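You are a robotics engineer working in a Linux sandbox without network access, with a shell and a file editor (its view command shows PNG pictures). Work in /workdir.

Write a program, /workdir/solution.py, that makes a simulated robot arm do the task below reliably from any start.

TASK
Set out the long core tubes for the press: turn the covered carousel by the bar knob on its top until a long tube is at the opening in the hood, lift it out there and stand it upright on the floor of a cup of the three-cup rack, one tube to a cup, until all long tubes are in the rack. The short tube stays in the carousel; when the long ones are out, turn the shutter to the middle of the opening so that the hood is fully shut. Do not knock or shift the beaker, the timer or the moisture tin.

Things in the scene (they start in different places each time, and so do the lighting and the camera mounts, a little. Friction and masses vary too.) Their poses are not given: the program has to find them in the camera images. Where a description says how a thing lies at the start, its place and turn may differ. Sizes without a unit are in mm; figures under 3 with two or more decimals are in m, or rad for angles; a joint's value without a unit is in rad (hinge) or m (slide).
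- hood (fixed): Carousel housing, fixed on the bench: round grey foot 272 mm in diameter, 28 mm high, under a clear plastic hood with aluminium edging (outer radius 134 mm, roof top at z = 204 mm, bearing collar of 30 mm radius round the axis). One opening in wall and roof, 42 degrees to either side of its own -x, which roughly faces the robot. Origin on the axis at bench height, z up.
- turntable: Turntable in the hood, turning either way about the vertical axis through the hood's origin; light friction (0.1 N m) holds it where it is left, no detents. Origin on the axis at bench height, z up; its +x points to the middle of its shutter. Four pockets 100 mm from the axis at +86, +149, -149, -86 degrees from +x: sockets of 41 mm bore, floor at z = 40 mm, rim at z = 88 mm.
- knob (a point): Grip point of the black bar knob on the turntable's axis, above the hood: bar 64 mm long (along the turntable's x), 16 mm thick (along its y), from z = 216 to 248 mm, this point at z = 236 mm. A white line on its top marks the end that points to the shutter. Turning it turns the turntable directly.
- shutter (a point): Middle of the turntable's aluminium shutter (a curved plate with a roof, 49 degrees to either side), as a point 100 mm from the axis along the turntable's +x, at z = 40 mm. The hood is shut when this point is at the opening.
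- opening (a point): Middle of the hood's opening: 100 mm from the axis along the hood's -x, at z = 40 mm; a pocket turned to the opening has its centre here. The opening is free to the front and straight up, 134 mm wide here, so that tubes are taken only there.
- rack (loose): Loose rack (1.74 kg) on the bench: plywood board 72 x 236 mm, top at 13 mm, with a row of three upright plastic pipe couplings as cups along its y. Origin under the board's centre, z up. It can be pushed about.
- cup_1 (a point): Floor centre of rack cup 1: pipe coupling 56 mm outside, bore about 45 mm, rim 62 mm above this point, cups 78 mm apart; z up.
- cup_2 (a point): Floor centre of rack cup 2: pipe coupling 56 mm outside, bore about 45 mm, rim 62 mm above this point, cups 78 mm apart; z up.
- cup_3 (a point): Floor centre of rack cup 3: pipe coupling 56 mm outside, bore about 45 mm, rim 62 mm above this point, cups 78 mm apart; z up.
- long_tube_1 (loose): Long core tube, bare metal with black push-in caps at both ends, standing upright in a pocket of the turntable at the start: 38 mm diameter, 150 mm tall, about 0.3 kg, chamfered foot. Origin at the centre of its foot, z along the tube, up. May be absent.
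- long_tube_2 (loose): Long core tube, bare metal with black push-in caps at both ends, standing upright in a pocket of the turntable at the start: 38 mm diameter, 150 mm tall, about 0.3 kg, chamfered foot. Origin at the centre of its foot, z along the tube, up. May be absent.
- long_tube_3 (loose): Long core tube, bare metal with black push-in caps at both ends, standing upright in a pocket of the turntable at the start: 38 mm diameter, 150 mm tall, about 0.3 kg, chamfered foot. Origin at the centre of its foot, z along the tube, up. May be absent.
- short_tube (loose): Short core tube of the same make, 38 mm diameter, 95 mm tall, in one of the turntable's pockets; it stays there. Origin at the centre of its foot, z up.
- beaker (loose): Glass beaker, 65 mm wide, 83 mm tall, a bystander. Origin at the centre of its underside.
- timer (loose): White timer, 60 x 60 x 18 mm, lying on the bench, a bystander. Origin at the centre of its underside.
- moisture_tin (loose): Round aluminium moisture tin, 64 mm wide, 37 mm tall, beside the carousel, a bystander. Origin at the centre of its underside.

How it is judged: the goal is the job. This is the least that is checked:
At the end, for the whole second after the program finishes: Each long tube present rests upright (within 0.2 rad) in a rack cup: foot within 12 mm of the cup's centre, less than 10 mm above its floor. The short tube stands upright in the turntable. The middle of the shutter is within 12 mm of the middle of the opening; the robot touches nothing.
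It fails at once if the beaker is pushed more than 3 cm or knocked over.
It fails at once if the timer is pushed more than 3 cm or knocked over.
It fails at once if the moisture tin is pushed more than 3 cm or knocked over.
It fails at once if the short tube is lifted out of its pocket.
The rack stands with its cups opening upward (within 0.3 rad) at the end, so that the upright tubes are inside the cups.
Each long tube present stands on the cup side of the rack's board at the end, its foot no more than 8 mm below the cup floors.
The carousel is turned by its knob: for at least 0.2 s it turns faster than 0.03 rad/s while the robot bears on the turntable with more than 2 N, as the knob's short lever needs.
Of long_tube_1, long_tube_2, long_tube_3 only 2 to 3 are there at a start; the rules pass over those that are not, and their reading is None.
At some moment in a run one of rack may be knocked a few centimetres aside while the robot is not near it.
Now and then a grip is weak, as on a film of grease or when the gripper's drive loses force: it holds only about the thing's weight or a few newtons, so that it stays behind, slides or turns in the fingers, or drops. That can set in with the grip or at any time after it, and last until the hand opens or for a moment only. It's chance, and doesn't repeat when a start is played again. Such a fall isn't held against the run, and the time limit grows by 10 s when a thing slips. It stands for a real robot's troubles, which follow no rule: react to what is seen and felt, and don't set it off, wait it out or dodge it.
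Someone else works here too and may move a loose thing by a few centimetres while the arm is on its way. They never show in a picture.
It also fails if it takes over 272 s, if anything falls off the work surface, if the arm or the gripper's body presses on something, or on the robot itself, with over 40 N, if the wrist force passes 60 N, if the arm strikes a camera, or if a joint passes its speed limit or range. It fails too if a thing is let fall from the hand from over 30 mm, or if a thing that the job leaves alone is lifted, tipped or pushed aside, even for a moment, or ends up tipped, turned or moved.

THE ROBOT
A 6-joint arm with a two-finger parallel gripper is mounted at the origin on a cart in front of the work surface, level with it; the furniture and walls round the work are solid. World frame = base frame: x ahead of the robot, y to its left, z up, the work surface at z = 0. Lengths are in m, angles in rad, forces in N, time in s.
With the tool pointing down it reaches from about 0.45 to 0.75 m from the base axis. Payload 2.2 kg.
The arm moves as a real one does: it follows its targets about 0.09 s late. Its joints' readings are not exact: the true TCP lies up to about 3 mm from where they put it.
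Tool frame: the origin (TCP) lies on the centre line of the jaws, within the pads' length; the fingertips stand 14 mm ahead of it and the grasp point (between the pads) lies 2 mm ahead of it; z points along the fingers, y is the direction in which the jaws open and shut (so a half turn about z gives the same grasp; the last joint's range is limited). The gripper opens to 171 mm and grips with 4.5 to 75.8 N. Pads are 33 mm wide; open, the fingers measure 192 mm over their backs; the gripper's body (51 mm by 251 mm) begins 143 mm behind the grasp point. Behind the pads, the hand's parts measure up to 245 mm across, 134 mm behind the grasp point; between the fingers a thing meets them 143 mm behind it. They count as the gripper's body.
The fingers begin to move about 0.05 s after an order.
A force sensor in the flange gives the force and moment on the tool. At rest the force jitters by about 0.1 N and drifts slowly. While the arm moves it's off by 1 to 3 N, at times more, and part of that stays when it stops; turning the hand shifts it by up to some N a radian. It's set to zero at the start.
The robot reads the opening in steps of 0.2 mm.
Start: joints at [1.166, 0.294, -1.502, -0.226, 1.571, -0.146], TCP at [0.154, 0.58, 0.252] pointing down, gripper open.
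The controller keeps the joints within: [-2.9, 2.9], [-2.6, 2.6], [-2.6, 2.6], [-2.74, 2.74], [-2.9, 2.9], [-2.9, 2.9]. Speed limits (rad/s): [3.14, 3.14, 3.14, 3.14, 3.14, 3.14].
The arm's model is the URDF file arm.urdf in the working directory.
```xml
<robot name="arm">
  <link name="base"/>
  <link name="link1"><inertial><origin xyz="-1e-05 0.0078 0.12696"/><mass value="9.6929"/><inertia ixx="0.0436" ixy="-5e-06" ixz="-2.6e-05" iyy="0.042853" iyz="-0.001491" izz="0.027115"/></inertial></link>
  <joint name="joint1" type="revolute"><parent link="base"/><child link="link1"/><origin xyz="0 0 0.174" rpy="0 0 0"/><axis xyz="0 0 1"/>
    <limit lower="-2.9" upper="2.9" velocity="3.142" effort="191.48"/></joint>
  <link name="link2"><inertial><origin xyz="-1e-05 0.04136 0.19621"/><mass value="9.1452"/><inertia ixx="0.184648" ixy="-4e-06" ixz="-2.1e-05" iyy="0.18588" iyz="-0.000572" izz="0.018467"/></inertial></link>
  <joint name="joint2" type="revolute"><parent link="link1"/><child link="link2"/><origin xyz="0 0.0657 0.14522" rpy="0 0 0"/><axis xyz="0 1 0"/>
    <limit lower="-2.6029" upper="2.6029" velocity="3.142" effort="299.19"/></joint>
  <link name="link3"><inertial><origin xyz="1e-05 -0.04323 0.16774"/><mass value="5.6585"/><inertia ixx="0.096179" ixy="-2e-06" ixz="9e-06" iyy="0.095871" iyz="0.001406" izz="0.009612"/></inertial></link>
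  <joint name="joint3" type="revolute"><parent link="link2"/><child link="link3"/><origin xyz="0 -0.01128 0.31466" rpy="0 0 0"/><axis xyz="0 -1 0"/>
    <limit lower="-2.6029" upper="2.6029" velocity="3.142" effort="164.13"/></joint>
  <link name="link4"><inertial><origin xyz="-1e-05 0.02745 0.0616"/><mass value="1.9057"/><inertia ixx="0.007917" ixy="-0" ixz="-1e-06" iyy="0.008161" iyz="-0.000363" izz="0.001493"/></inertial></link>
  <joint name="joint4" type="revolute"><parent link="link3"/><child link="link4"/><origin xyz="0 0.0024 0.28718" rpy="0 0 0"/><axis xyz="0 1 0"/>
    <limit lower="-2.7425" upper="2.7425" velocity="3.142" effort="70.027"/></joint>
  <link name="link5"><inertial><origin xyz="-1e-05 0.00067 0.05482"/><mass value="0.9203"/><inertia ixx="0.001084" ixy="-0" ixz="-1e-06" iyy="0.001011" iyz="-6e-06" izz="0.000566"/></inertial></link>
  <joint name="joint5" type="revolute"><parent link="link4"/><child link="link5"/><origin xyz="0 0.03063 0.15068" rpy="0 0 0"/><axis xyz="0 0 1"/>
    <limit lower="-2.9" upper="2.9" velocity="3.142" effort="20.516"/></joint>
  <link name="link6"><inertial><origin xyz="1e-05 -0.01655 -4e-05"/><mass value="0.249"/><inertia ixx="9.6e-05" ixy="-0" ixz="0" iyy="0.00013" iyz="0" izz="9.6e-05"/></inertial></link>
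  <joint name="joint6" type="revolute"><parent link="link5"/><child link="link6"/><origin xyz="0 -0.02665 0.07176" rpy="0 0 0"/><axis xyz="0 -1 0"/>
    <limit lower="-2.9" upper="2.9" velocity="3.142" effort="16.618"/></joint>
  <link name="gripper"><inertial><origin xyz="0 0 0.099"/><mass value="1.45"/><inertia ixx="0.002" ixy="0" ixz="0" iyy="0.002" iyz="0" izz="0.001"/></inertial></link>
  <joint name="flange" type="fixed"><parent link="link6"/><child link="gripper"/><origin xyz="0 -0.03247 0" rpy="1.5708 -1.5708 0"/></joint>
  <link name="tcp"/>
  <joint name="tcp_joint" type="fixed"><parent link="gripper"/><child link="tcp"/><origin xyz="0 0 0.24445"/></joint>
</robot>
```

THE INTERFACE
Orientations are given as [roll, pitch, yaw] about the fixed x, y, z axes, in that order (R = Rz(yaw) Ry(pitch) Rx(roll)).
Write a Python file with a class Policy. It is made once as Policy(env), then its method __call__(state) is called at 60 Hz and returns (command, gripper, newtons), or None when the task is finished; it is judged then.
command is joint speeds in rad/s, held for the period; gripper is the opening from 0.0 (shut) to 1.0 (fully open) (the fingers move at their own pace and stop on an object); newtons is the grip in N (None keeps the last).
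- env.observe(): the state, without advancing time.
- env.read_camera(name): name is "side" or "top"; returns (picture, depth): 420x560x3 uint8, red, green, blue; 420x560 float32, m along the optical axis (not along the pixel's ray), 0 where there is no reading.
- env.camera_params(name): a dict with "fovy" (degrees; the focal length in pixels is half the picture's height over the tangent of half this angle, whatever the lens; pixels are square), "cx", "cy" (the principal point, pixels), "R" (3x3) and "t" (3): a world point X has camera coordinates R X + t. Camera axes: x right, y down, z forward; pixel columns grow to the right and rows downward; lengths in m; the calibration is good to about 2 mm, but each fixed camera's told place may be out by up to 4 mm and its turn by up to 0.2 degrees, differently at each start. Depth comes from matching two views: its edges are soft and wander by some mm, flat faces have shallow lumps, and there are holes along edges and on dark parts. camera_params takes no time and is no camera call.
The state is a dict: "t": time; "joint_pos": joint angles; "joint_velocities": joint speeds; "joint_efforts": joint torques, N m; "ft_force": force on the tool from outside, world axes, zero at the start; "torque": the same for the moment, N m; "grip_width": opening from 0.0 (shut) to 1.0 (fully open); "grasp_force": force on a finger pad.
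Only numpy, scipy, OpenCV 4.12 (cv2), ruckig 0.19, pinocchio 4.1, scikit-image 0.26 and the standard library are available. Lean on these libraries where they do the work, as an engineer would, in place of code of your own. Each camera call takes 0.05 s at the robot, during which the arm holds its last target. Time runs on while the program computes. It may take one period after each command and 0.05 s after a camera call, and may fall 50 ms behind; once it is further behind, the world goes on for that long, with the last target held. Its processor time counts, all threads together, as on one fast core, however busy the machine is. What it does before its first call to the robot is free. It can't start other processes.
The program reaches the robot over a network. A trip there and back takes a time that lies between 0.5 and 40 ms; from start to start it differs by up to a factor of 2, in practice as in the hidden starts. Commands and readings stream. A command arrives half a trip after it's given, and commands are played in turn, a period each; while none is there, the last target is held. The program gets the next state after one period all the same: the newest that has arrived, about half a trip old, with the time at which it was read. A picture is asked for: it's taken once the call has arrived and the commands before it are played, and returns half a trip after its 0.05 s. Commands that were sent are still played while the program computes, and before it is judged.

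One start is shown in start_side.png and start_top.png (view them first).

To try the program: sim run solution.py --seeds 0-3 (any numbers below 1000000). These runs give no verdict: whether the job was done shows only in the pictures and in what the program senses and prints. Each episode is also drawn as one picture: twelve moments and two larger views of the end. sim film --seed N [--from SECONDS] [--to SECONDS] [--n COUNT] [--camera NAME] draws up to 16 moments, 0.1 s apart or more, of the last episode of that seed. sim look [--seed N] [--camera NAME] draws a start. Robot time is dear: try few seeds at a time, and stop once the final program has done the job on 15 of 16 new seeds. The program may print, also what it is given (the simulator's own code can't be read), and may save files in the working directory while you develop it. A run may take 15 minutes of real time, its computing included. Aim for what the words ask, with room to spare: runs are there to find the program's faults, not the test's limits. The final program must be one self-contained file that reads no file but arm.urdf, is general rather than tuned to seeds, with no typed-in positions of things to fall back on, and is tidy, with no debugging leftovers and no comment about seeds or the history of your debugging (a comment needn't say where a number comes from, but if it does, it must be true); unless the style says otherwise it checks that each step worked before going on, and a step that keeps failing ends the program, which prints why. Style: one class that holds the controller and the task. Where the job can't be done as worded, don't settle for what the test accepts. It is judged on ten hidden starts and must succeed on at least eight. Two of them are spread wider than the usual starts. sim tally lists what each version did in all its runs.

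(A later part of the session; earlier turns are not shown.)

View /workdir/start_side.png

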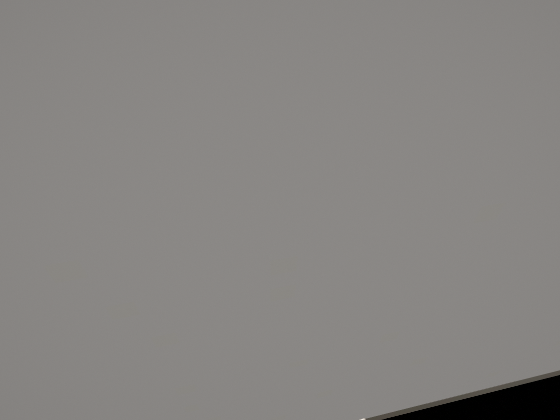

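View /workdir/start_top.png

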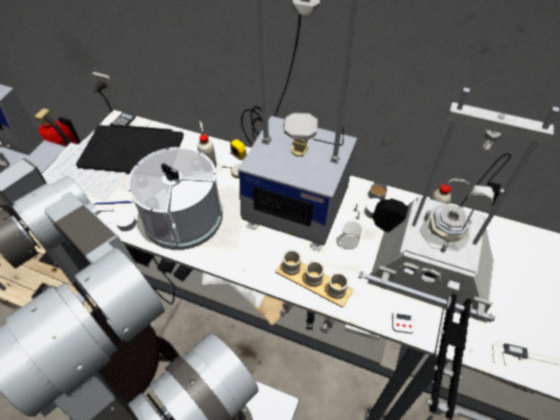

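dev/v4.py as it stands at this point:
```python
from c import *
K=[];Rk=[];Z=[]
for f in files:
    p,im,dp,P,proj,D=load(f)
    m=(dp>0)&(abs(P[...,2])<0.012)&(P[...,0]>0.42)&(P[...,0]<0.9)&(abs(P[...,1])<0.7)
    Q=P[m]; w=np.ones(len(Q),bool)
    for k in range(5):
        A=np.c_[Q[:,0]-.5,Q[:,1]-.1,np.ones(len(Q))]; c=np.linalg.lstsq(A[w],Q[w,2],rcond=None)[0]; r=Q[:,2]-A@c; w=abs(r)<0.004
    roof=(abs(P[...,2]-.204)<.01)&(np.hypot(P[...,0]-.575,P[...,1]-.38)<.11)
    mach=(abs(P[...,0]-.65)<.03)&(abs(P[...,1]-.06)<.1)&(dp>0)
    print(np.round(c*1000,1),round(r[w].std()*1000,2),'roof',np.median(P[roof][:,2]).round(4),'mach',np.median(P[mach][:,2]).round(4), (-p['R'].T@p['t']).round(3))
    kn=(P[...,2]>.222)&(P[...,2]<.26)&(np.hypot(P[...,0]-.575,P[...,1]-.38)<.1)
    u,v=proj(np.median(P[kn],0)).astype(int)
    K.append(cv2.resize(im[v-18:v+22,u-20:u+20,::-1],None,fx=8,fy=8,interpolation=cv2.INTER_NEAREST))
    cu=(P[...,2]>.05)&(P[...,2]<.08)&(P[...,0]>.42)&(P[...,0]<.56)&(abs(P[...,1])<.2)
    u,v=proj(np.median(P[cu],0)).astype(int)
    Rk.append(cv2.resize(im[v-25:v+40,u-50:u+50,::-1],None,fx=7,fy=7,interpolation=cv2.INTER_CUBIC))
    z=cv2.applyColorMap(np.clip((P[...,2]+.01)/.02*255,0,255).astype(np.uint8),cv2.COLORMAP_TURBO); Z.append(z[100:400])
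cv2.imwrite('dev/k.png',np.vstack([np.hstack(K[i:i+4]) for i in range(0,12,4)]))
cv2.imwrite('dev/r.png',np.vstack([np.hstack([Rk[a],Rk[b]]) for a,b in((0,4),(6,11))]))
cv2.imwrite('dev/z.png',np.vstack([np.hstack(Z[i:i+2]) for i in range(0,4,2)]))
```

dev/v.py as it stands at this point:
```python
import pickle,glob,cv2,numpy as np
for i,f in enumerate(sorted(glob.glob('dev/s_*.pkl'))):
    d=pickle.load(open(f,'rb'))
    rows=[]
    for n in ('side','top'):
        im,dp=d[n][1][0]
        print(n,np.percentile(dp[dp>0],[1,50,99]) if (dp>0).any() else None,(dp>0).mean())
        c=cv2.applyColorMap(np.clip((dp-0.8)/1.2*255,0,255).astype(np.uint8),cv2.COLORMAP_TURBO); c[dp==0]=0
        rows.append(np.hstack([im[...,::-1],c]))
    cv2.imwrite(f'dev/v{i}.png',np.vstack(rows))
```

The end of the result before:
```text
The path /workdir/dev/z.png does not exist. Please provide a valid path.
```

```bash
cd /workdir; python dev/v4.py
```

View /workdir/dev/k.png

View /workdir/dev/r.png

View /workdir/dev/z.png

```text
[-1.3  0.5  1.2] 1.71 roof 0.2031 mach 0.2735 [-0.16  -0.235  1.182]
[-2.3  3.2 -1.4] 1.73 roof 0.2 mach 0.2718 [-0.158 -0.247  1.179]
[-1.3 -2.7  3.1] 1.74 roof 0.2036 mach 0.2754 [-0.158 -0.254  1.201]
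[-1.5  1.2 -0.9] 1.77 roof 0.2017 mach 0.2723 [-0.174 -0.253  1.206]
[-3.4  0.5 -3.8] 1.72 roof 0.197 mach 0.2683 [-0.156 -0.248  1.177]
[-2.1  0.9 -3.1] 1.79 roof 0.1983 mach 0.2687 [-0.183 -0.247  1.206]
[ 0.3 -1.4  6.2] 1.78 roof 0.2062 mach 0.2781 [-0.174 -0.267  1.206]
[4.4 1.5 1.9] 1.66 roof 0.2045 mach 0.2745 [-0.156 -0.237  1.176]
[ 0.1 -0.2 -2.7] 1.73 roof 0.1992 mach 0.2704 [-0.186 -0.253  1.202]
[-1.7  1.9  3.4] 1.79 roof 0.2042 mach 0.2757 [-0.184 -0.24   1.196]
[-0.3  3.9  2. ] 1.8 roof 0.2038 mach 0.2739 [-0.17  -0.25   1.209]
[-3.1 -0.7 -0.9] 1.71 roof 0.1992 mach 0.2715 [-0.181 -0.249  1.176]
[ WARN:0@1.067] global loadsave.cpp:1063 imwrite_ Unsupported depth image for selected encoder is fallbacked to CV_8U.
```

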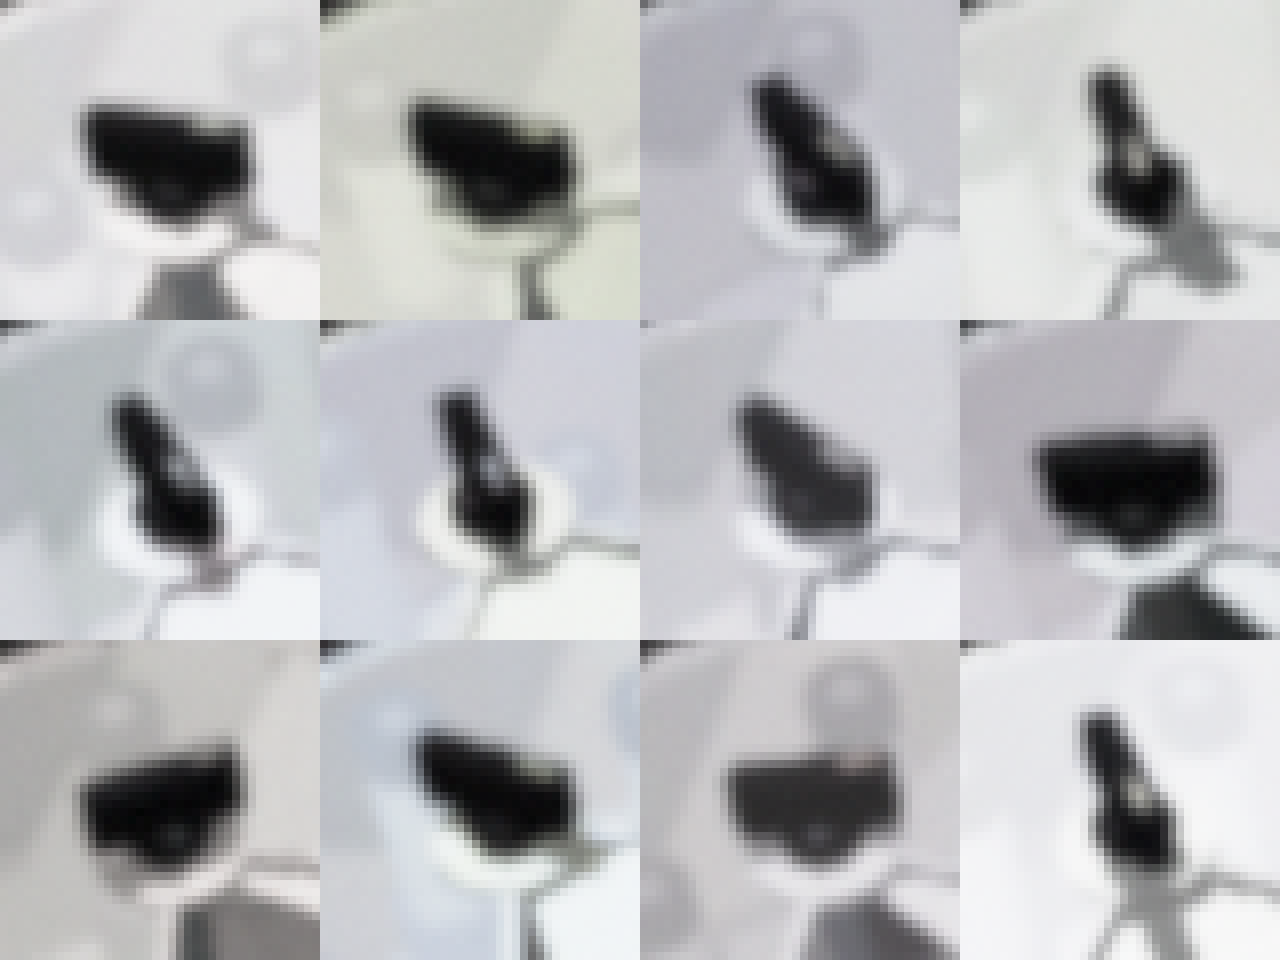

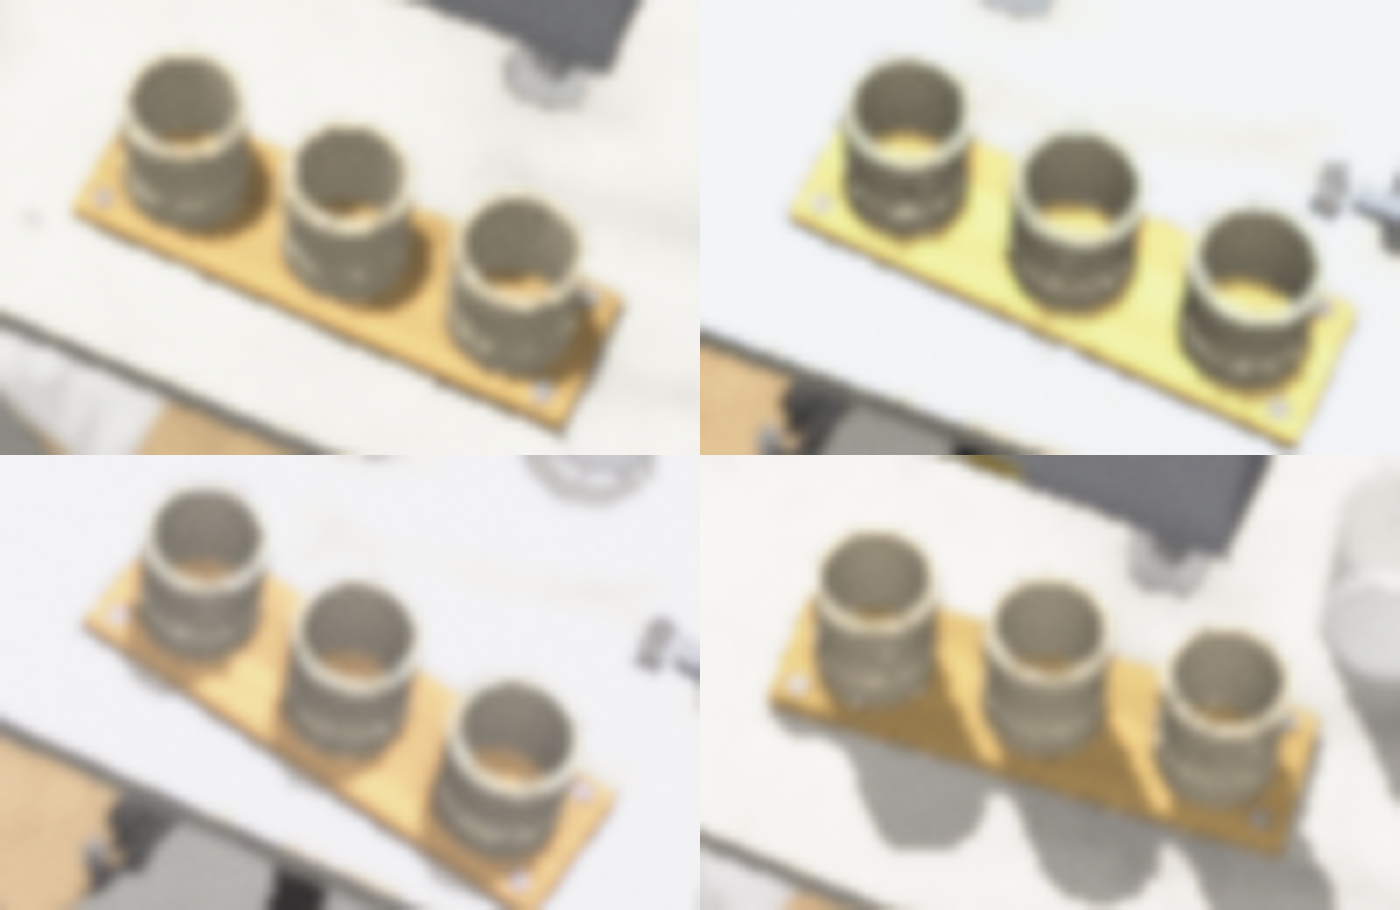

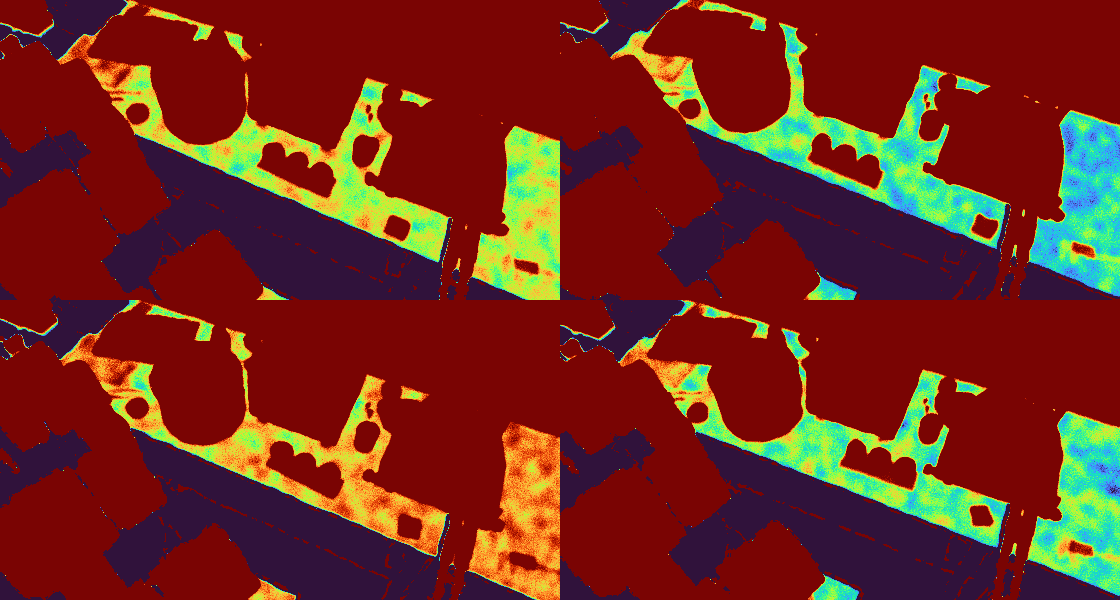

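```bash
cd /workdir; cat > dev/per.py <<'E'
import numpy as np, cv2, pickle, glob, time
from scipy import ndimage, optimize
from scipy.spatial.transform import Rotation
def unit(a): return np.stack([np.cos(a),np.sin(a)],-1)
def at(xy,z):
    xy=np.asarray(xy,float); return np.concatenate([xy,np.broadcast_to(z,xy.shape[:-1])[...,None]],-1)
CELL=0.003; GRID_MIN=np.array([0.0,-0.9]); GRID=(340,600)
class P:
    def __init__(s,p,fr):
        s.F=210/np.tan(np.radians(p['fovy']/2)); s.c=np.array([p['cx'],p['cy']]); s.R=p['R']; s.eye=-p['R'].T@p['t']
        s.fr=fr; s.look(); s.level(); s.look()
    def look(s):
        s.rgb=np.mean([x[0] for x in s.fr],0,dtype=np.float32); s.grey=s.rgb.mean(2)
        D=np.array([x[1] for x in s.fr]); n=(D>0).sum(0); s.depth=np.where(n>0,D.sum(0)/np.maximum(n,1),np.nan)
        v,u=np.mgrid[:420,:560]
        s.cloud=(np.dstack([(u-s.c[0])/s.F,(v-s.c[1])/s.F,np.ones(u.shape)])*s.depth[...,None])@s.R+s.eye
    def level(s):
        Q=s.cloud[abs(s.cloud[...,2])<0.015]; Q=Q[np.hypot(Q[:,0],Q[:,1])<0.9]; Q=Q[Q[:,0]>.3][::3]
        A=np.c_[Q[:,:2]-s.eye[:2],np.ones(len(Q))]
        c=optimize.least_squares(lambda c:A@c-Q[:,2],np.zeros(3),loss='cauchy',f_scale=.002).x
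        s.R=s.R@Rotation.from_rotvec([-c[1],c[0],0]).as_matrix().T
        s.eye=s.eye+0
        s.look(); 
        Z=s.cloud[...,2]; m=(abs(Z)<.015)&(s.cloud[...,0]>.3)&(np.hypot(s.cloud[...,0],s.cloud[...,1])<.9)
        s.eye[2]-=np.median(Z[m])
    def proj(s,X):
        c=(X-s.eye)@s.R.T; return c[...,:2]/c[...,2:]*s.F+s.c
    def samp(s,im,X,order=1):
        uv=s.proj(X); return ndimage.map_coordinates(im,[uv[...,1],uv[...,0]],order=order,mode='nearest')
    def occ(s,m):
        ij=((s.cloud[m][:,:2]-GRID_MIN)/CELL).round().astype(int); ij=ij[((ij>=0)&(ij<GRID)).all(1)]
        g=np.zeros(GRID,np.float32); np.add.at(g,tuple(ij.T),1); return g
    def hood(s):
        g=cv2.dilate(np.minimum(s.occ(abs(s.cloud[...,2]-.203)<.008),1),np.ones((2,2)))
        r=np.hypot(*np.mgrid[-56:57,-56:57])*CELL
        k=(r<.134)*1.-(r>.14)*(r<.165)
        sc=cv2.filter2D(g,-1,k/(r<.134).sum(),borderType=cv2.BORDER_CONSTANT)
        i=np.unravel_index(sc.argmax(),sc.shape); return GRID_MIN+CELL*np.array(i),sc.max()
    def knob(s,c,hub=(.017,.208,.216),line=(.008,.03,.0015),full=False):
        N=22;S=4
        o=s.proj(at(c,.23)).round().astype(int)-N
        patch=s.grey[o[1]:o[1]+2*N,o[0]:o[0]+2*N]
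        black=np.percentile(patch,2); light=np.median(patch)
        dark=np.clip((light-patch)/(light-black),0,1); dark=np.clip((dark-.3)/.6,0,1)
        def poly(im,X,val):
            uv=((s.proj(X)-o+.5)*S-.5)*16
            cv2.fillConvexPoly(im,cv2.convexHull(uv.round().astype(np.int32)),val,cv2.LINE_AA,4)
        def box(p,xs,ys,zs):
            e,n=unit(p[2]),unit(p[2]+np.pi/2)
            return np.array([[*(p[:2]+x*e+y*n),z] for x in xs for y in ys for z in zs])
        def render(p):
            im=np.zeros((2*N*S,)*2,np.uint8)
            ring=p[:2]+hub[0]*unit(np.linspace(0,2*np.pi,16,endpoint=False))
            poly(im,np.vstack([at(ring,hub[1]),at(ring,hub[2])]),255)
            poly(im,box(p,(-.032,.032),(-.008,.008),(.216,.248)),255)
            poly(im,box(p,line[:2],(-line[2],line[2]),(.248,)),0)
            m=cv2.GaussianBlur(cv2.resize(im.astype(np.float32)/255,None,fx=1/S,fy=1/S,interpolation=cv2.INTER_AREA),(0,0),.9)
            return np.clip((m-.35)/.6,0,1)
        sc=np.array([.001,.001,.04])
        def fit(p0):
            f=lambda p:(render(p)-dark).ravel()
            jac=lambda p:np.stack([(f(p+d)-f(p-d))/(2*d.sum()) for d in np.diag(sc)],1)
            return optimize.least_squares(f,p0,jac,x_scale=sc,max_nfev=15,xtol=1e-4)
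        ys=np.radians(np.arange(0,180,15)); 
        y=min(ys,key=lambda y:((render(np.r_[c,y])-dark)**2).sum())
        a=fit(np.r_[c,y]); b=fit(a.x+[0,0,np.pi])
        a,b=sorted((a,b),key=lambda r:r.cost)
        return a.x,a.cost,b.cost,np.hstack([dark,render(a.x)])
    def rack(s):
        z=s.cloud[...,2]
        g=s.occ((z>.035)&(z<.085)); g=np.minimum(cv2.GaussianBlur(g,(0,0),1),.8)
        r=np.hypot(*np.mgrid[-14:15,-14:15])*CELL
        ring=abs(r-.026)<.005; off=(r<.014)|((r>.036)&(r<.042))
        cup=cv2.filter2D(g,-1,ring/ring.sum()-off/off.sum())
        best=(-1,)
        for yaw in np.radians(np.arange(0,180,2)):
            d=.078*unit(yaw)/CELL
            sh=[cv2.warpAffine(cup,np.float32([[1,0,k*d[1]],[0,1,k*d[0]]]),GRID[::-1]) for k in(-1,1)]
            sc=cup+sh[0]+sh[1]+np.minimum(cup,np.minimum(*sh))
            if sc.max()>best[0]: best=(sc.max(),yaw,np.unravel_index(sc.argmax(),sc.shape))
        return GRID_MIN+CELL*np.array(best[2]),best[1],best[0]
    def cup(s,c):
        th=np.radians(np.arange(0,360,6)); u=unit(th)
        near=u@((s.eye[:2]-c)/np.linalg.norm(s.eye[:2]-c))
        G=ndimage.spline_filter(s.grey)
        def score(c):
            def I(r):
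                uv=s.proj(at(c+r*u,.075)); return ndimage.map_coordinates(G,[uv[...,1],uv[...,0]],prefilter=False)
            rim=I(.0253)
            return ((rim-I(.0197))*(near<.5)).mean()+((rim-I(.0309))*(near>.5)).mean()
        r=optimize.minimize(lambda d:-score(c+d*1e-3),np.zeros(2),method='Nelder-Mead',options=dict(initial_simplex=[[-1,-1],[2,0],[0,2]],xatol=.05,fatol=.05))
        return c+r.x*1e-3,-r.fun
if __name__=='__main__':
    V=[]
    np.set_printoptions(precision=1,suppress=True,linewidth=200)
    for f in sorted(glob.glob('dev/s_*.pkl')):
        s=P(*pickle.load(open(f,'rb'))['top']); t=time.time()
        c,q=s.hood(); k,a,b,v=s.knob(c); V.append(v)
        Z=s.cloud[...,2]; W=s.cloud[(Z>.06)&(Z<.18)&(abs(np.linalg.norm(s.cloud[...,:2]-c,axis=2)-.134)<.012)][:,:2]
        w=optimize.least_squares(lambda x:np.linalg.norm(W-x,axis=1)-.133,c,loss='cauchy',f_scale=.002).x
        rc,ry,rs=s.rack(); cs=[s.cup(rc+i*.078*unit(ry)) for i in(-1,0,1)]; C=np.array([x[0] for x in cs])
        print(k[:2]*1e3,(k[:2]-c)*1e3,(k[:2]-w)*1e3,'%.2f yaw %.0f %.1f %.1f'%(q,np.degrees(k[2]),a,b),'| rack',rc*1e3,'%.0f %.2f'%(np.degrees(ry),rs),(C.mean(0)-rc)*1e3,np.linalg.norm(np.diff(C,axis=0),axis=1)*1e3,(C[1]-C.mean(0))*1e3,np.array([x[1] for x in cs]),'%.2f'%(time.time()-t))
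    cv2.imwrite('dev/k.png',cv2.resize(np.vstack([np.hstack(V[i:i+3]) for i in range(0,12,3)])*255,None,fx=5,fy=5,interpolation=0).astype(np.uint8))
E
python dev/per.py
```

View /workdir/dev/k.png

```text
[576.8 371.2] [-2.2 -3.8] [-1.7 -3.4] 0.75 yaw 89 26.0 30.6 | rack [486.  -6.] 88 2.40 [-0.6  1. ] [77.9 78. ] [-0.2 -0. ] [62.6 65.8 64. ] 0.33
[565.2 418.1] [ 1.2 -1.9] [-2.4 -6. ] 0.82 yaw 83 22.6 26.0 | rack [462.  18.] 86 2.13 [-0.3  1. ] [78.2 77.8] [0.  0.1] [65.8 66.1 61.3] 0.29
[553.9 367.3] [-1.1 -4.7] [-2.5 -7.7] 0.85 yaw 241 22.3 22.3 | rack [483. -33.] 86 2.27 [-2.   1.5] [77.7 77.7] [-0.2  0. ] [72.9 71.8 73.1] 0.31
[566.7 373.3] [-3.3 -7.7] [-2.1 -7. ] 0.84 yaw 226 27.9 30.6 | rack [507. -75.] 90 2.24 [-2.6  1.7] [78.2 78. ] [-0.   0.1] [65.2 63.3 63.7] 0.30
[581.6 385.6] [-0.4 -1.4] [-2.8 -5.2] 0.84 yaw 233 23.3 24.4 | rack [ 480. -120.] 86 2.40 [-0.9  0.1] [77.7 77.8] [-0.  -0.1] [86.4 80.  78.6] 0.25
[579.7 404.6] [-2.3 -3.4] [-4.3 -6.8] 0.85 yaw 227 31.2 33.0 | rack [507. -36.] 76 2.15 [-0.5 -0.3] [77.7 77.9] [ 0.1 -0.1] [84.1 81.2 78. ] 0.27
[564.5 378. ] [-2.5 -3. ] [-3.  -3.6] 0.81 yaw 68 28.1 29.2 | rack [ 462. -102.] 80 2.28 [-0.1  1.9] [77.6 77.6] [0. 0.] [67.  62.8 62.4] 0.26
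[566.5 414. ] [-0.5 -3. ] [-3.6 -4.8] 0.72 yaw 102 47.4 49.7 | rack [462. -69.] 96 2.39 [-1.9 -0.7] [78. 78.] [-0.2 -0. ] [89.7 87.9 86.8] 0.29
[585.5 376.4] [ 0.5 -1.6] [-0.8 -0.6] 0.72 yaw 128 25.2 25.7 | rack [495. -33.] 88 2.37 [-0.3 -0.2] [78.2 77.7] [0.1 0.2] [80.2 76.2 77.1] 0.26
[562.3 414.9] [ 1.3 -2.1] [-0.5 -5.2] 0.84 yaw 78 24.1 26.8 | rack [480. -42.] 86 2.21 [-0.4 -0.2] [77.9 77.9] [ 0. -0.] [74.6 72.5 72. ] 0.29
[580.9 362.2] [ 1.9 -3.8] [-1.4 -5.9] 0.71 yaw 306 39.5 41.5 | rack [483. -12.] 88 2.34 [-2.3  0.7] [77.7 78. ] [ 0.1 -0.1] [46.1 46.2 45.6] 0.31
[549.8 384.4] [-2.2 -5.6] [-3.6 -8.3] 0.87 yaw 229 22.5 24.6 | rack [507. -30.] 96 2.21 [-2.9  1.3] [77.9 77.7] [-0.   0.1] [60.4 60.3 62.1] 0.30
```

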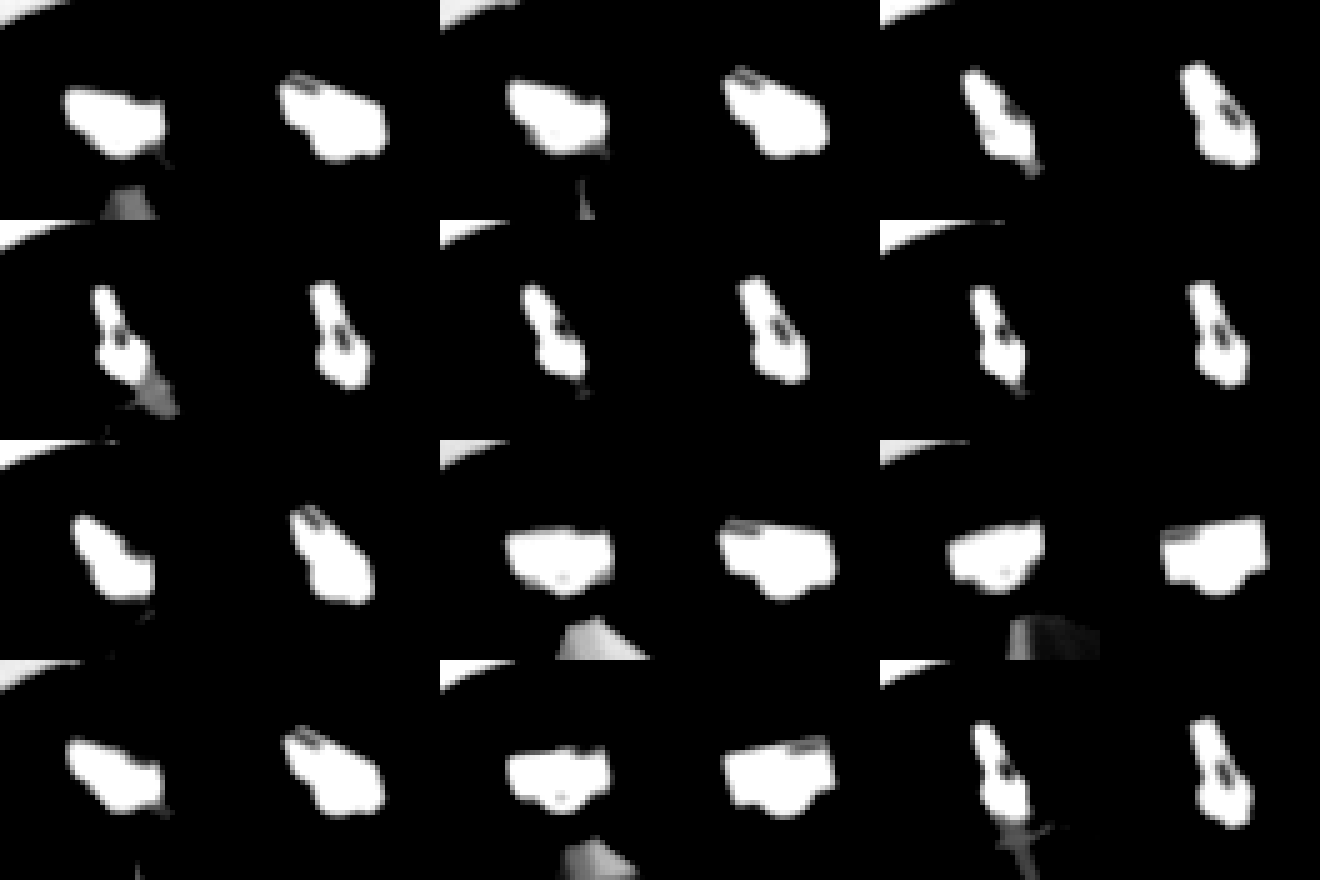

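```bash
cd /workdir; cat > dev/kn.py <<'E'
from per import *
from scipy.spatial import ConvexHull
from scipy.special import expit
np.set_printoptions(precision=2,suppress=True,linewidth=200)
S=[P(*pickle.load(open(f,'rb'))['top']) for f in sorted(glob.glob('dev/s_*.pkl'))]
Y=np.radians([269,263,241,226,233,227,248,282,308,258,306,229])
def prep(s):
    c,_=s.hood(); o=s.proj(at(c,.232)).round().astype(int)
    v,u=np.mgrid[-16:17,-16:17]; m=np.hypot(u,v)<16.5
    px=np.c_[u[m],v[m]]+o; g=s.grey[px[:,1],px[:,0]]
    black,light=np.percentile(g,[3,70])
    return c,px,np.clip((light-g)/(light-black),0,1),m
def render(s,px,p,h):
    e,n=unit(p[2]),unit(p[2]+np.pi/2)
    box=lambda xs,ys,zs: np.array([[*(p[:2]+x*e+y*n),z] for x in xs for y in ys for z in zs])
    def cov(X,grow):
        eq=ConvexHull(s.proj(X)).equations
        return expit((grow-(px@eq[:,:2].T+eq[:,2]).max(1))/h[0])
    ring=p[:2]+h[2]*1e-3*unit(np.linspace(0,2*np.pi,16,endpoint=False))
    bar=cov(box((-.032,.032),(-.008,.008),(.216,.248)),h[1])
    hub=cov(np.vstack([at(ring,h[3]*1e-3),at(ring,h[4]*1e-3)]),h[1])
    mark=cov(box(h[5:7]*1e-3,(-.002,.002),(.248,)),h[7])
    return np.maximum(bar,hub)*(1-mark)
D=[prep(s) for s in S]
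h0=np.array([.5,-.5,17,208,217,6,30,0])
def f(x):
    return np.concatenate([render(s,d[1],np.r_[d[0]+x[8+3*i:10+3*i]*1e-3,Y[i]+x[10+3*i]*.03],x[:8])-d[2] for i,(s,d) in enumerate(zip(S,D))])
r=optimize.least_squares(f,np.r_[h0,np.zeros(36)],loss='cauchy',f_scale=.15,max_nfev=40); x=r.x; print(x[:8])
V=[]
for i,(s,d) in enumerate(zip(S,D)):
    p=np.r_[d[0]+x[8+3*i:10+3*i]*1e-3,Y[i]+x[10+3*i]*.03]
    a=np.zeros((2,33,33)); a[0][d[3]]=d[2]; a[1][d[3]]=render(s,d[1],p,x[:8]); V.append(np.hstack(a))
    c=d[0];Z=s.cloud[...,2]; W=s.cloud[(Z>.06)&(Z<.18)&(abs(np.linalg.norm(s.cloud[...,:2]-c,axis=2)-.134)<.012)][:,:2]
    w=optimize.least_squares(lambda x:np.linalg.norm(W-x,axis=1)-.133,c,loss='cauchy',f_scale=.002).x
    u=unit(np.radians(np.arange(0,360,2)))
    def sc(dd):
        g=s.samp(s.grey,at(p[:2]+dd*1e-3+.1315*u,.204))-s.samp(s.grey,at(p[:2]+dd*1e-3+.1365*u,.204)); return -np.sqrt(abs(g)+2).mean()
    rr=optimize.minimize(sc,np.zeros(2),method='Nelder-Mead',options=dict(initial_simplex=[[-1,-1],[2,0],[0,2]],xatol=.05))
    cost=lambda p:np.log1p(((render(s,d[1],p,x[:8])-d[2])/.15)**2).sum()
    print(p[:2]*1e3,np.degrees(p[2]).round(1),'wall',(w-p[:2])*1e3,'rim',rr.x,cost(p).round(),cost(p+[0,0,np.pi]).round())
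cv2.imwrite('dev/k.png',cv2.resize(np.vstack([np.hstack(V[i:i+3]) for i in range(0,12,3)])*255,None,fx=6,fy=6,interpolation=0).astype(np.uint8))
E
python dev/kn.py
```

View /workdir/dev/k.png

```text
[  0.66  -0.8   17.04 208.92 220.56  24.57  12.    -0.55]
[575.61 368.84] 280.5 wall [2.93 5.76] rim [2.48 2.11] 151.0 160.0
[564.3  415.96] 272.8 wall [3.34 8.13] rim [1.4  3.18] 137.0 149.0
[553.18 366.75] 243.9 wall [3.22 8.28] rim [1.15 2.91] 151.0 181.0
[565.86 372.13] 229.6 wall [3.02 8.14] rim [1.83 3.32] 188.0 219.0
[580.25 384.45] 235.8 wall [4.15 6.37] rim [0.51 1.73] 188.0 225.0
[578.7 403.5] 230.4 wall [5.33 7.85] rim [0.03 2.76] 126.0 164.0
[562.95 376.  ] 255.3 wall [4.49 5.59] rim [0.34 2.03] 167.0 195.0
[566.25 412.07] 295.1 wall [3.79 6.75] rim [2.1  2.91] 147.0 164.0
[585.37 374.71] 318.3 wall [0.92 2.27] rim [-0.73  3.12] 205.0 221.0
[561.2  413.26] 267.0 wall [1.56 6.89] rim [1.12 2.27] 134.0 149.0
[579.57 361.95] 299.8 wall [2.67 6.21] rim [-1.01  2.43] 203.0 235.0
[549.32 383.67] 231.6 wall [4.09 9.06] rim [2.58 3.23] 145.0 181.0
```

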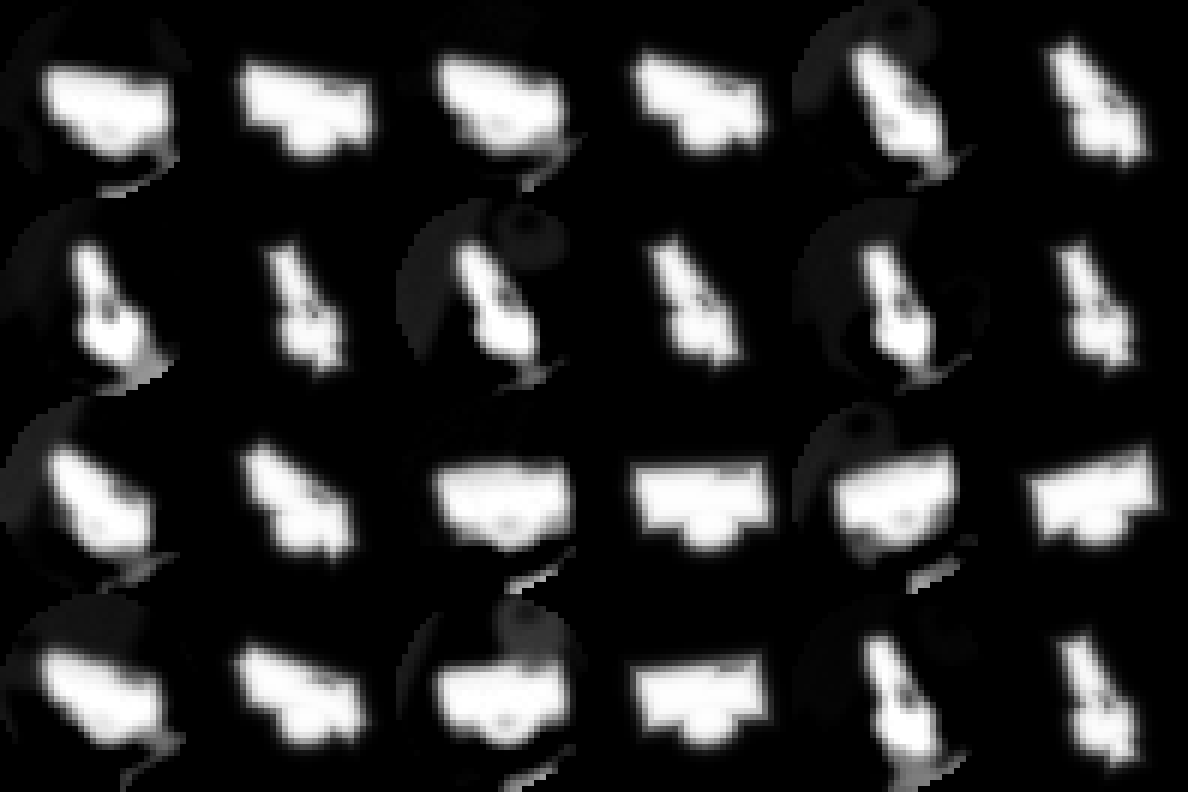

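```bash
cd /workdir; cat > dev/kn.py <<'E'
from per import *
from scipy.spatial import ConvexHull
np.set_printoptions(precision=2,suppress=True,linewidth=200)
S=[P(*pickle.load(open(f,'rb'))['top']) for f in sorted(glob.glob('dev/s_*.pkl'))]
Y=np.radians([280,272,241,229,235,230,255,295,318,267,300,231])
v,u=np.mgrid[-16:17,-16:17]; M=np.hypot(u,v)<16.5; PX=np.dstack([u,v])
def prep(s):
    c,_=s.hood(); o=s.proj(at(c,.232)).round().astype(int)
    px=PX+o; g=s.grey[px[...,1],px[...,0]]
    black,light=np.percentile(g[M],[3,70])
    return c,px,np.clip((light-g)/(light-black),0,1),M
def render(s,px,p,h):
    e,n=unit(p[2]),unit(p[2]+np.pi/2)
    box=lambda xs,ys,zs: np.array([[*(p[:2]+x*e+y*n),z] for x in xs for y in ys for z in zs])
    def cov(X):
        eq=ConvexHull(s.proj(X)).equations
        return np.clip(.5-(px@eq[:,:2].T+eq[:,2]).max(-1),0,1)
    m=h*1e-3
    ring=p[:2]+m[2]*unit(np.linspace(0,2*np.pi,16,endpoint=False))
    bar=cov(box((-m[8],m[8]),(-m[9],m[9]),(m[10],.248)))
    hub=cov(np.vstack([at(ring,m[3]),at(ring,m[4])]))
    mark=cov(box(m[5:7],(-m[7],m[7]),(.248,)))
    return 1-(1e-3+ndimage.gaussian_filter(1-np.maximum(bar,hub)*(1-mark),h[0]))**h[1]
D=[prep(s) for s in S]
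h0=np.array([.8,.7,18,208,217,6,30,1.5,32,8,216]);K=len(h0)
def f(x):
    return np.concatenate([(render(s,d[1],np.r_[d[0]+x[K+3*i:K+2+3*i]*1e-3,Y[i]+x[K+2+3*i]*.03],x[:K])-d[2])[M] for i,(s,d) in enumerate(zip(S,D))])
r=optimize.least_squares(f,np.r_[h0,np.zeros(36)],loss='cauchy',f_scale=.15,max_nfev=40); x=r.x; print(x[:K])
V=[]
for i,(s,d) in enumerate(zip(S,D)):
    p=np.r_[d[0]+x[K+3*i:K+2+3*i]*1e-3,Y[i]+x[K+2+3*i]*.03]
    V.append(np.hstack([d[2],np.clip(render(s,d[1],p,x[:K]),0,1)]))
    c=d[0];Z=s.cloud[...,2]; W=s.cloud[(Z>.06)&(Z<.18)&(abs(np.linalg.norm(s.cloud[...,:2]-c,axis=2)-.134)<.012)][:,:2]
    w=optimize.least_squares(lambda x:np.linalg.norm(W-x[:2],axis=1)-x[2],np.r_[c,.133],loss='cauchy',f_scale=.002).x
    u=unit(np.radians(np.arange(0,360,2)))
    def sc(dd):
        g=s.samp(s.grey,at(p[:2]+dd*1e-3+.1315*u,.204))-s.samp(s.grey,at(p[:2]+dd*1e-3+.1365*u,.204)); return -np.sqrt(abs(g)+2).mean()
    rr=optimize.minimize(sc,np.zeros(2),method='Nelder-Mead',options=dict(initial_simplex=[[-1,-1],[2,0],[0,2]],xatol=.05))
    cost=lambda p:np.log1p(((render(s,d[1],p,x[:K])-d[2])[M]/.15)**2).sum()
    print(p[:2]*1e3,np.degrees(p[2]).round(1),'wall',(w[:2]-p[:2])*1e3,w[2].round(4),'rim',rr.x,cost(p).round(),cost(p+[0,0,np.pi]).round())
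cv2.imwrite('dev/k.png',cv2.resize(np.vstack([np.hstack(V[i:i+3]) for i in range(0,12,3)])*255,None,fx=6,fy=6,interpolation=0).astype(np.uint8))
E
python dev/kn.py
```

View /workdir/dev/k.png

```text
[  1.16   1.21  14.33 219.47 210.17   9.62  25.63   2.82  29.12   5.42 215.87]
[575.42 368.71] 284.6 wall [6.8  9.05] 0.1367 rim [2.69 2.23] 132.0 173.0
[564.06 415.94] 276.0 wall [5.27 9.72] 0.1349 rim [1.65 3.21] 118.0 162.0
[553.17 366.83] 245.1 wall [3.32 8.28] 0.1331 rim [1.17 2.83] 140.0 199.0
[565.9  372.28] 229.6 wall [4.04 8.84] 0.1342 rim [1.8  3.19] 183.0 241.0
[580.42 384.57] 236.4 wall [7.93 9.99] 0.1379 rim [0.34 1.6 ] 172.0 237.0
[578.79 403.64] 229.8 wall [7.21 9.36] 0.1352 rim [-0.02  2.61] 111.0 174.0
[562.75 375.76] 257.1 wall [3.17 4.6 ] 0.1313 rim [0.52 2.25] 153.0 208.0
[565.97 411.79] 298.6 wall [4.12 7.09] 0.1331 rim [2.36 3.16] 114.0 163.0
[585.17 374.33] 322.1 wall [-3.97 -0.38] 0.1278 rim [-0.56  3.46] 185.0 235.0
[561.04 413.01] 269.9 wall [2.3  7.82] 0.1337 rim [1.19 2.48] 122.0 166.0
[579.32 361.78] 301.8 wall [3.05 6.49] 0.1331 rim [-0.78  2.59] 184.0 233.0
[549.28 383.66] 231.8 wall [ 7.02 11.72] 0.1365 rim [2.62 3.25] 131.0 195.0
```

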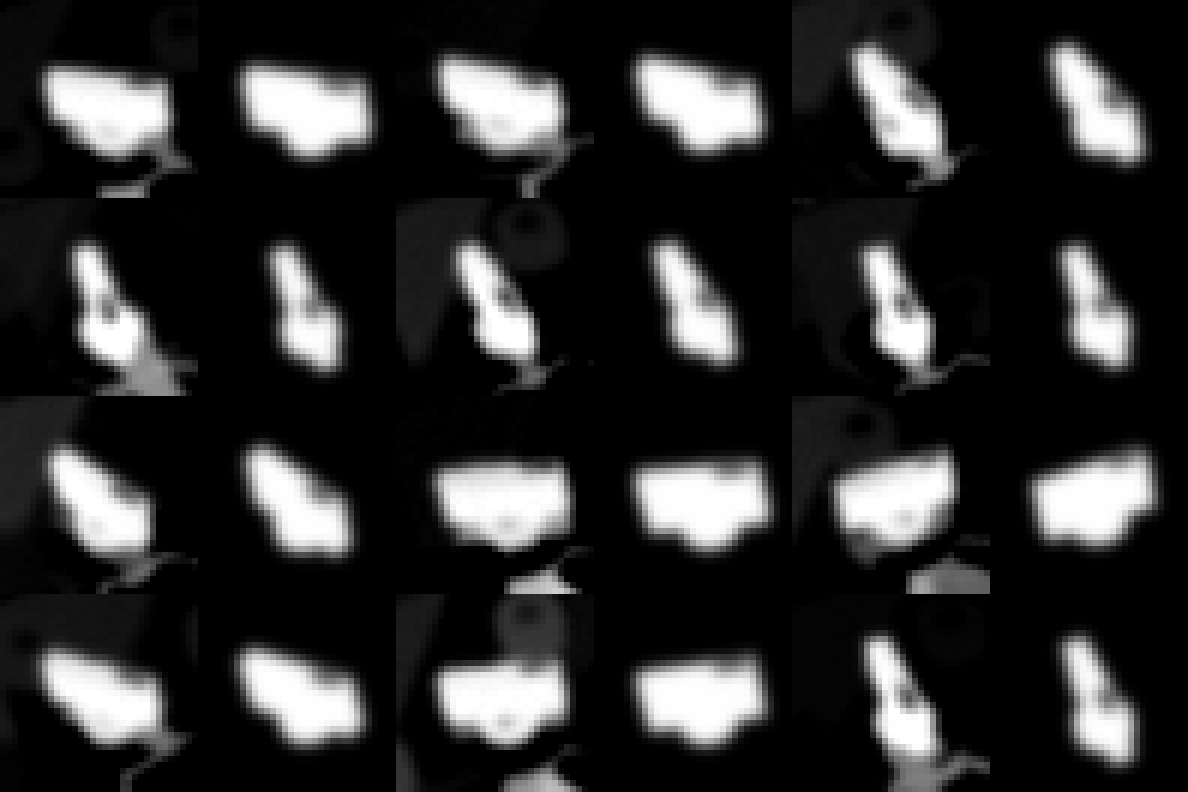

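```bash
cd /workdir; python - <<'E'
import re
s=open('dev/kn.py').read()
s=s.replace("np.clip(.5-(px@eq[:,:2].T+eq[:,2]).max(-1),0,1)","np.clip(.5+g-(px@eq[:,:2].T+eq[:,2]).max(-1),0,1)").replace("def cov(X):","def cov(X,g=0):")
s=s.replace("box((-m[8],m[8]),(-m[9],m[9]),(m[10],.248)))","box((-.032,.032),(-.008,.008),(.216,.248)),h[8])").replace("at(ring,m[4])]))","at(ring,m[4])]),h[8])").replace("**h[1]","**1").replace("1.5,32,8,216]","1.5,-.7]")
exec(compile("import sys;sys.path.insert(0,'dev')\n"+s,'x','exec'))
import pinocchio as pin
m=pin.buildModelFromUrdf('arm.urdf');d=m.createData()
for q in ([1.166, 0.294, -1.502, -0.226, 1.571, -0.146],[ 1.16565917,  0.30216961, -1.50231164, -0.22040518,  1.5708847 ,-0.1463039 ]):
    pin.framesForwardKinematics(m,d,np.array(q));T=d.oMf[m.getFrameId('tcp')];print(T.translation*1e3,pin.rpy.matrixToRpy(T.rotation)*1e3)
E
```

```text
[  1.11 -49.73  17.22 208.97 219.2   11.15  25.19   2.23  -0.71]
[575.78 368.85] 282.9 wall [6.44 8.91] 0.1367 rim [2.31 2.08] 142.0 169.0
[564.46 416.01] 273.3 wall [4.87 9.65] 0.1349 rim [1.26 3.12] 125.0 146.0
[553.32 366.97] 243.9 wall [3.17 8.14] 0.1331 rim [1.01 2.72] 148.0 189.0
[566.18 372.67] 228.8 wall [3.76 8.44] 0.1342 rim [1.51 2.78] 184.0 231.0
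[580.46 384.82] 235.4 wall [7.88 9.74] 0.1379 rim [0.3  1.36] 178.0 226.0
[578.92 403.75] 230.0 wall [7.08 9.26] 0.1352 rim [-0.16  2.53] 118.0 169.0
[563.01 376.18] 255.2 wall [2.92 4.18] 0.1313 rim [0.26 1.84] 156.0 193.0
[566.4  412.08] 297.2 wall [3.69 6.79] 0.1331 rim [1.93 2.85] 126.0 160.0
[585.64 374.72] 319.4 wall [-4.43 -0.77] 0.1278 rim [-1.02  3.08] 185.0 214.0
[561.29 413.36] 267.2 wall [2.04 7.46] 0.1337 rim [0.91 2.13] 123.0 144.0
[579.6  361.96] 300.5 wall [2.78 6.31] 0.1331 rim [-1.03  2.42] 182.0 222.0
[549.37 383.77] 231.6 wall [ 6.93 11.61] 0.1365 rim [2.55 3.13] 137.0 186.0
[153.41 580.27 252.86] [-3141.5     -0.82  1312.  ]
[152.7  578.01 246.63] [-3139.57    13.12  1311.97]
```

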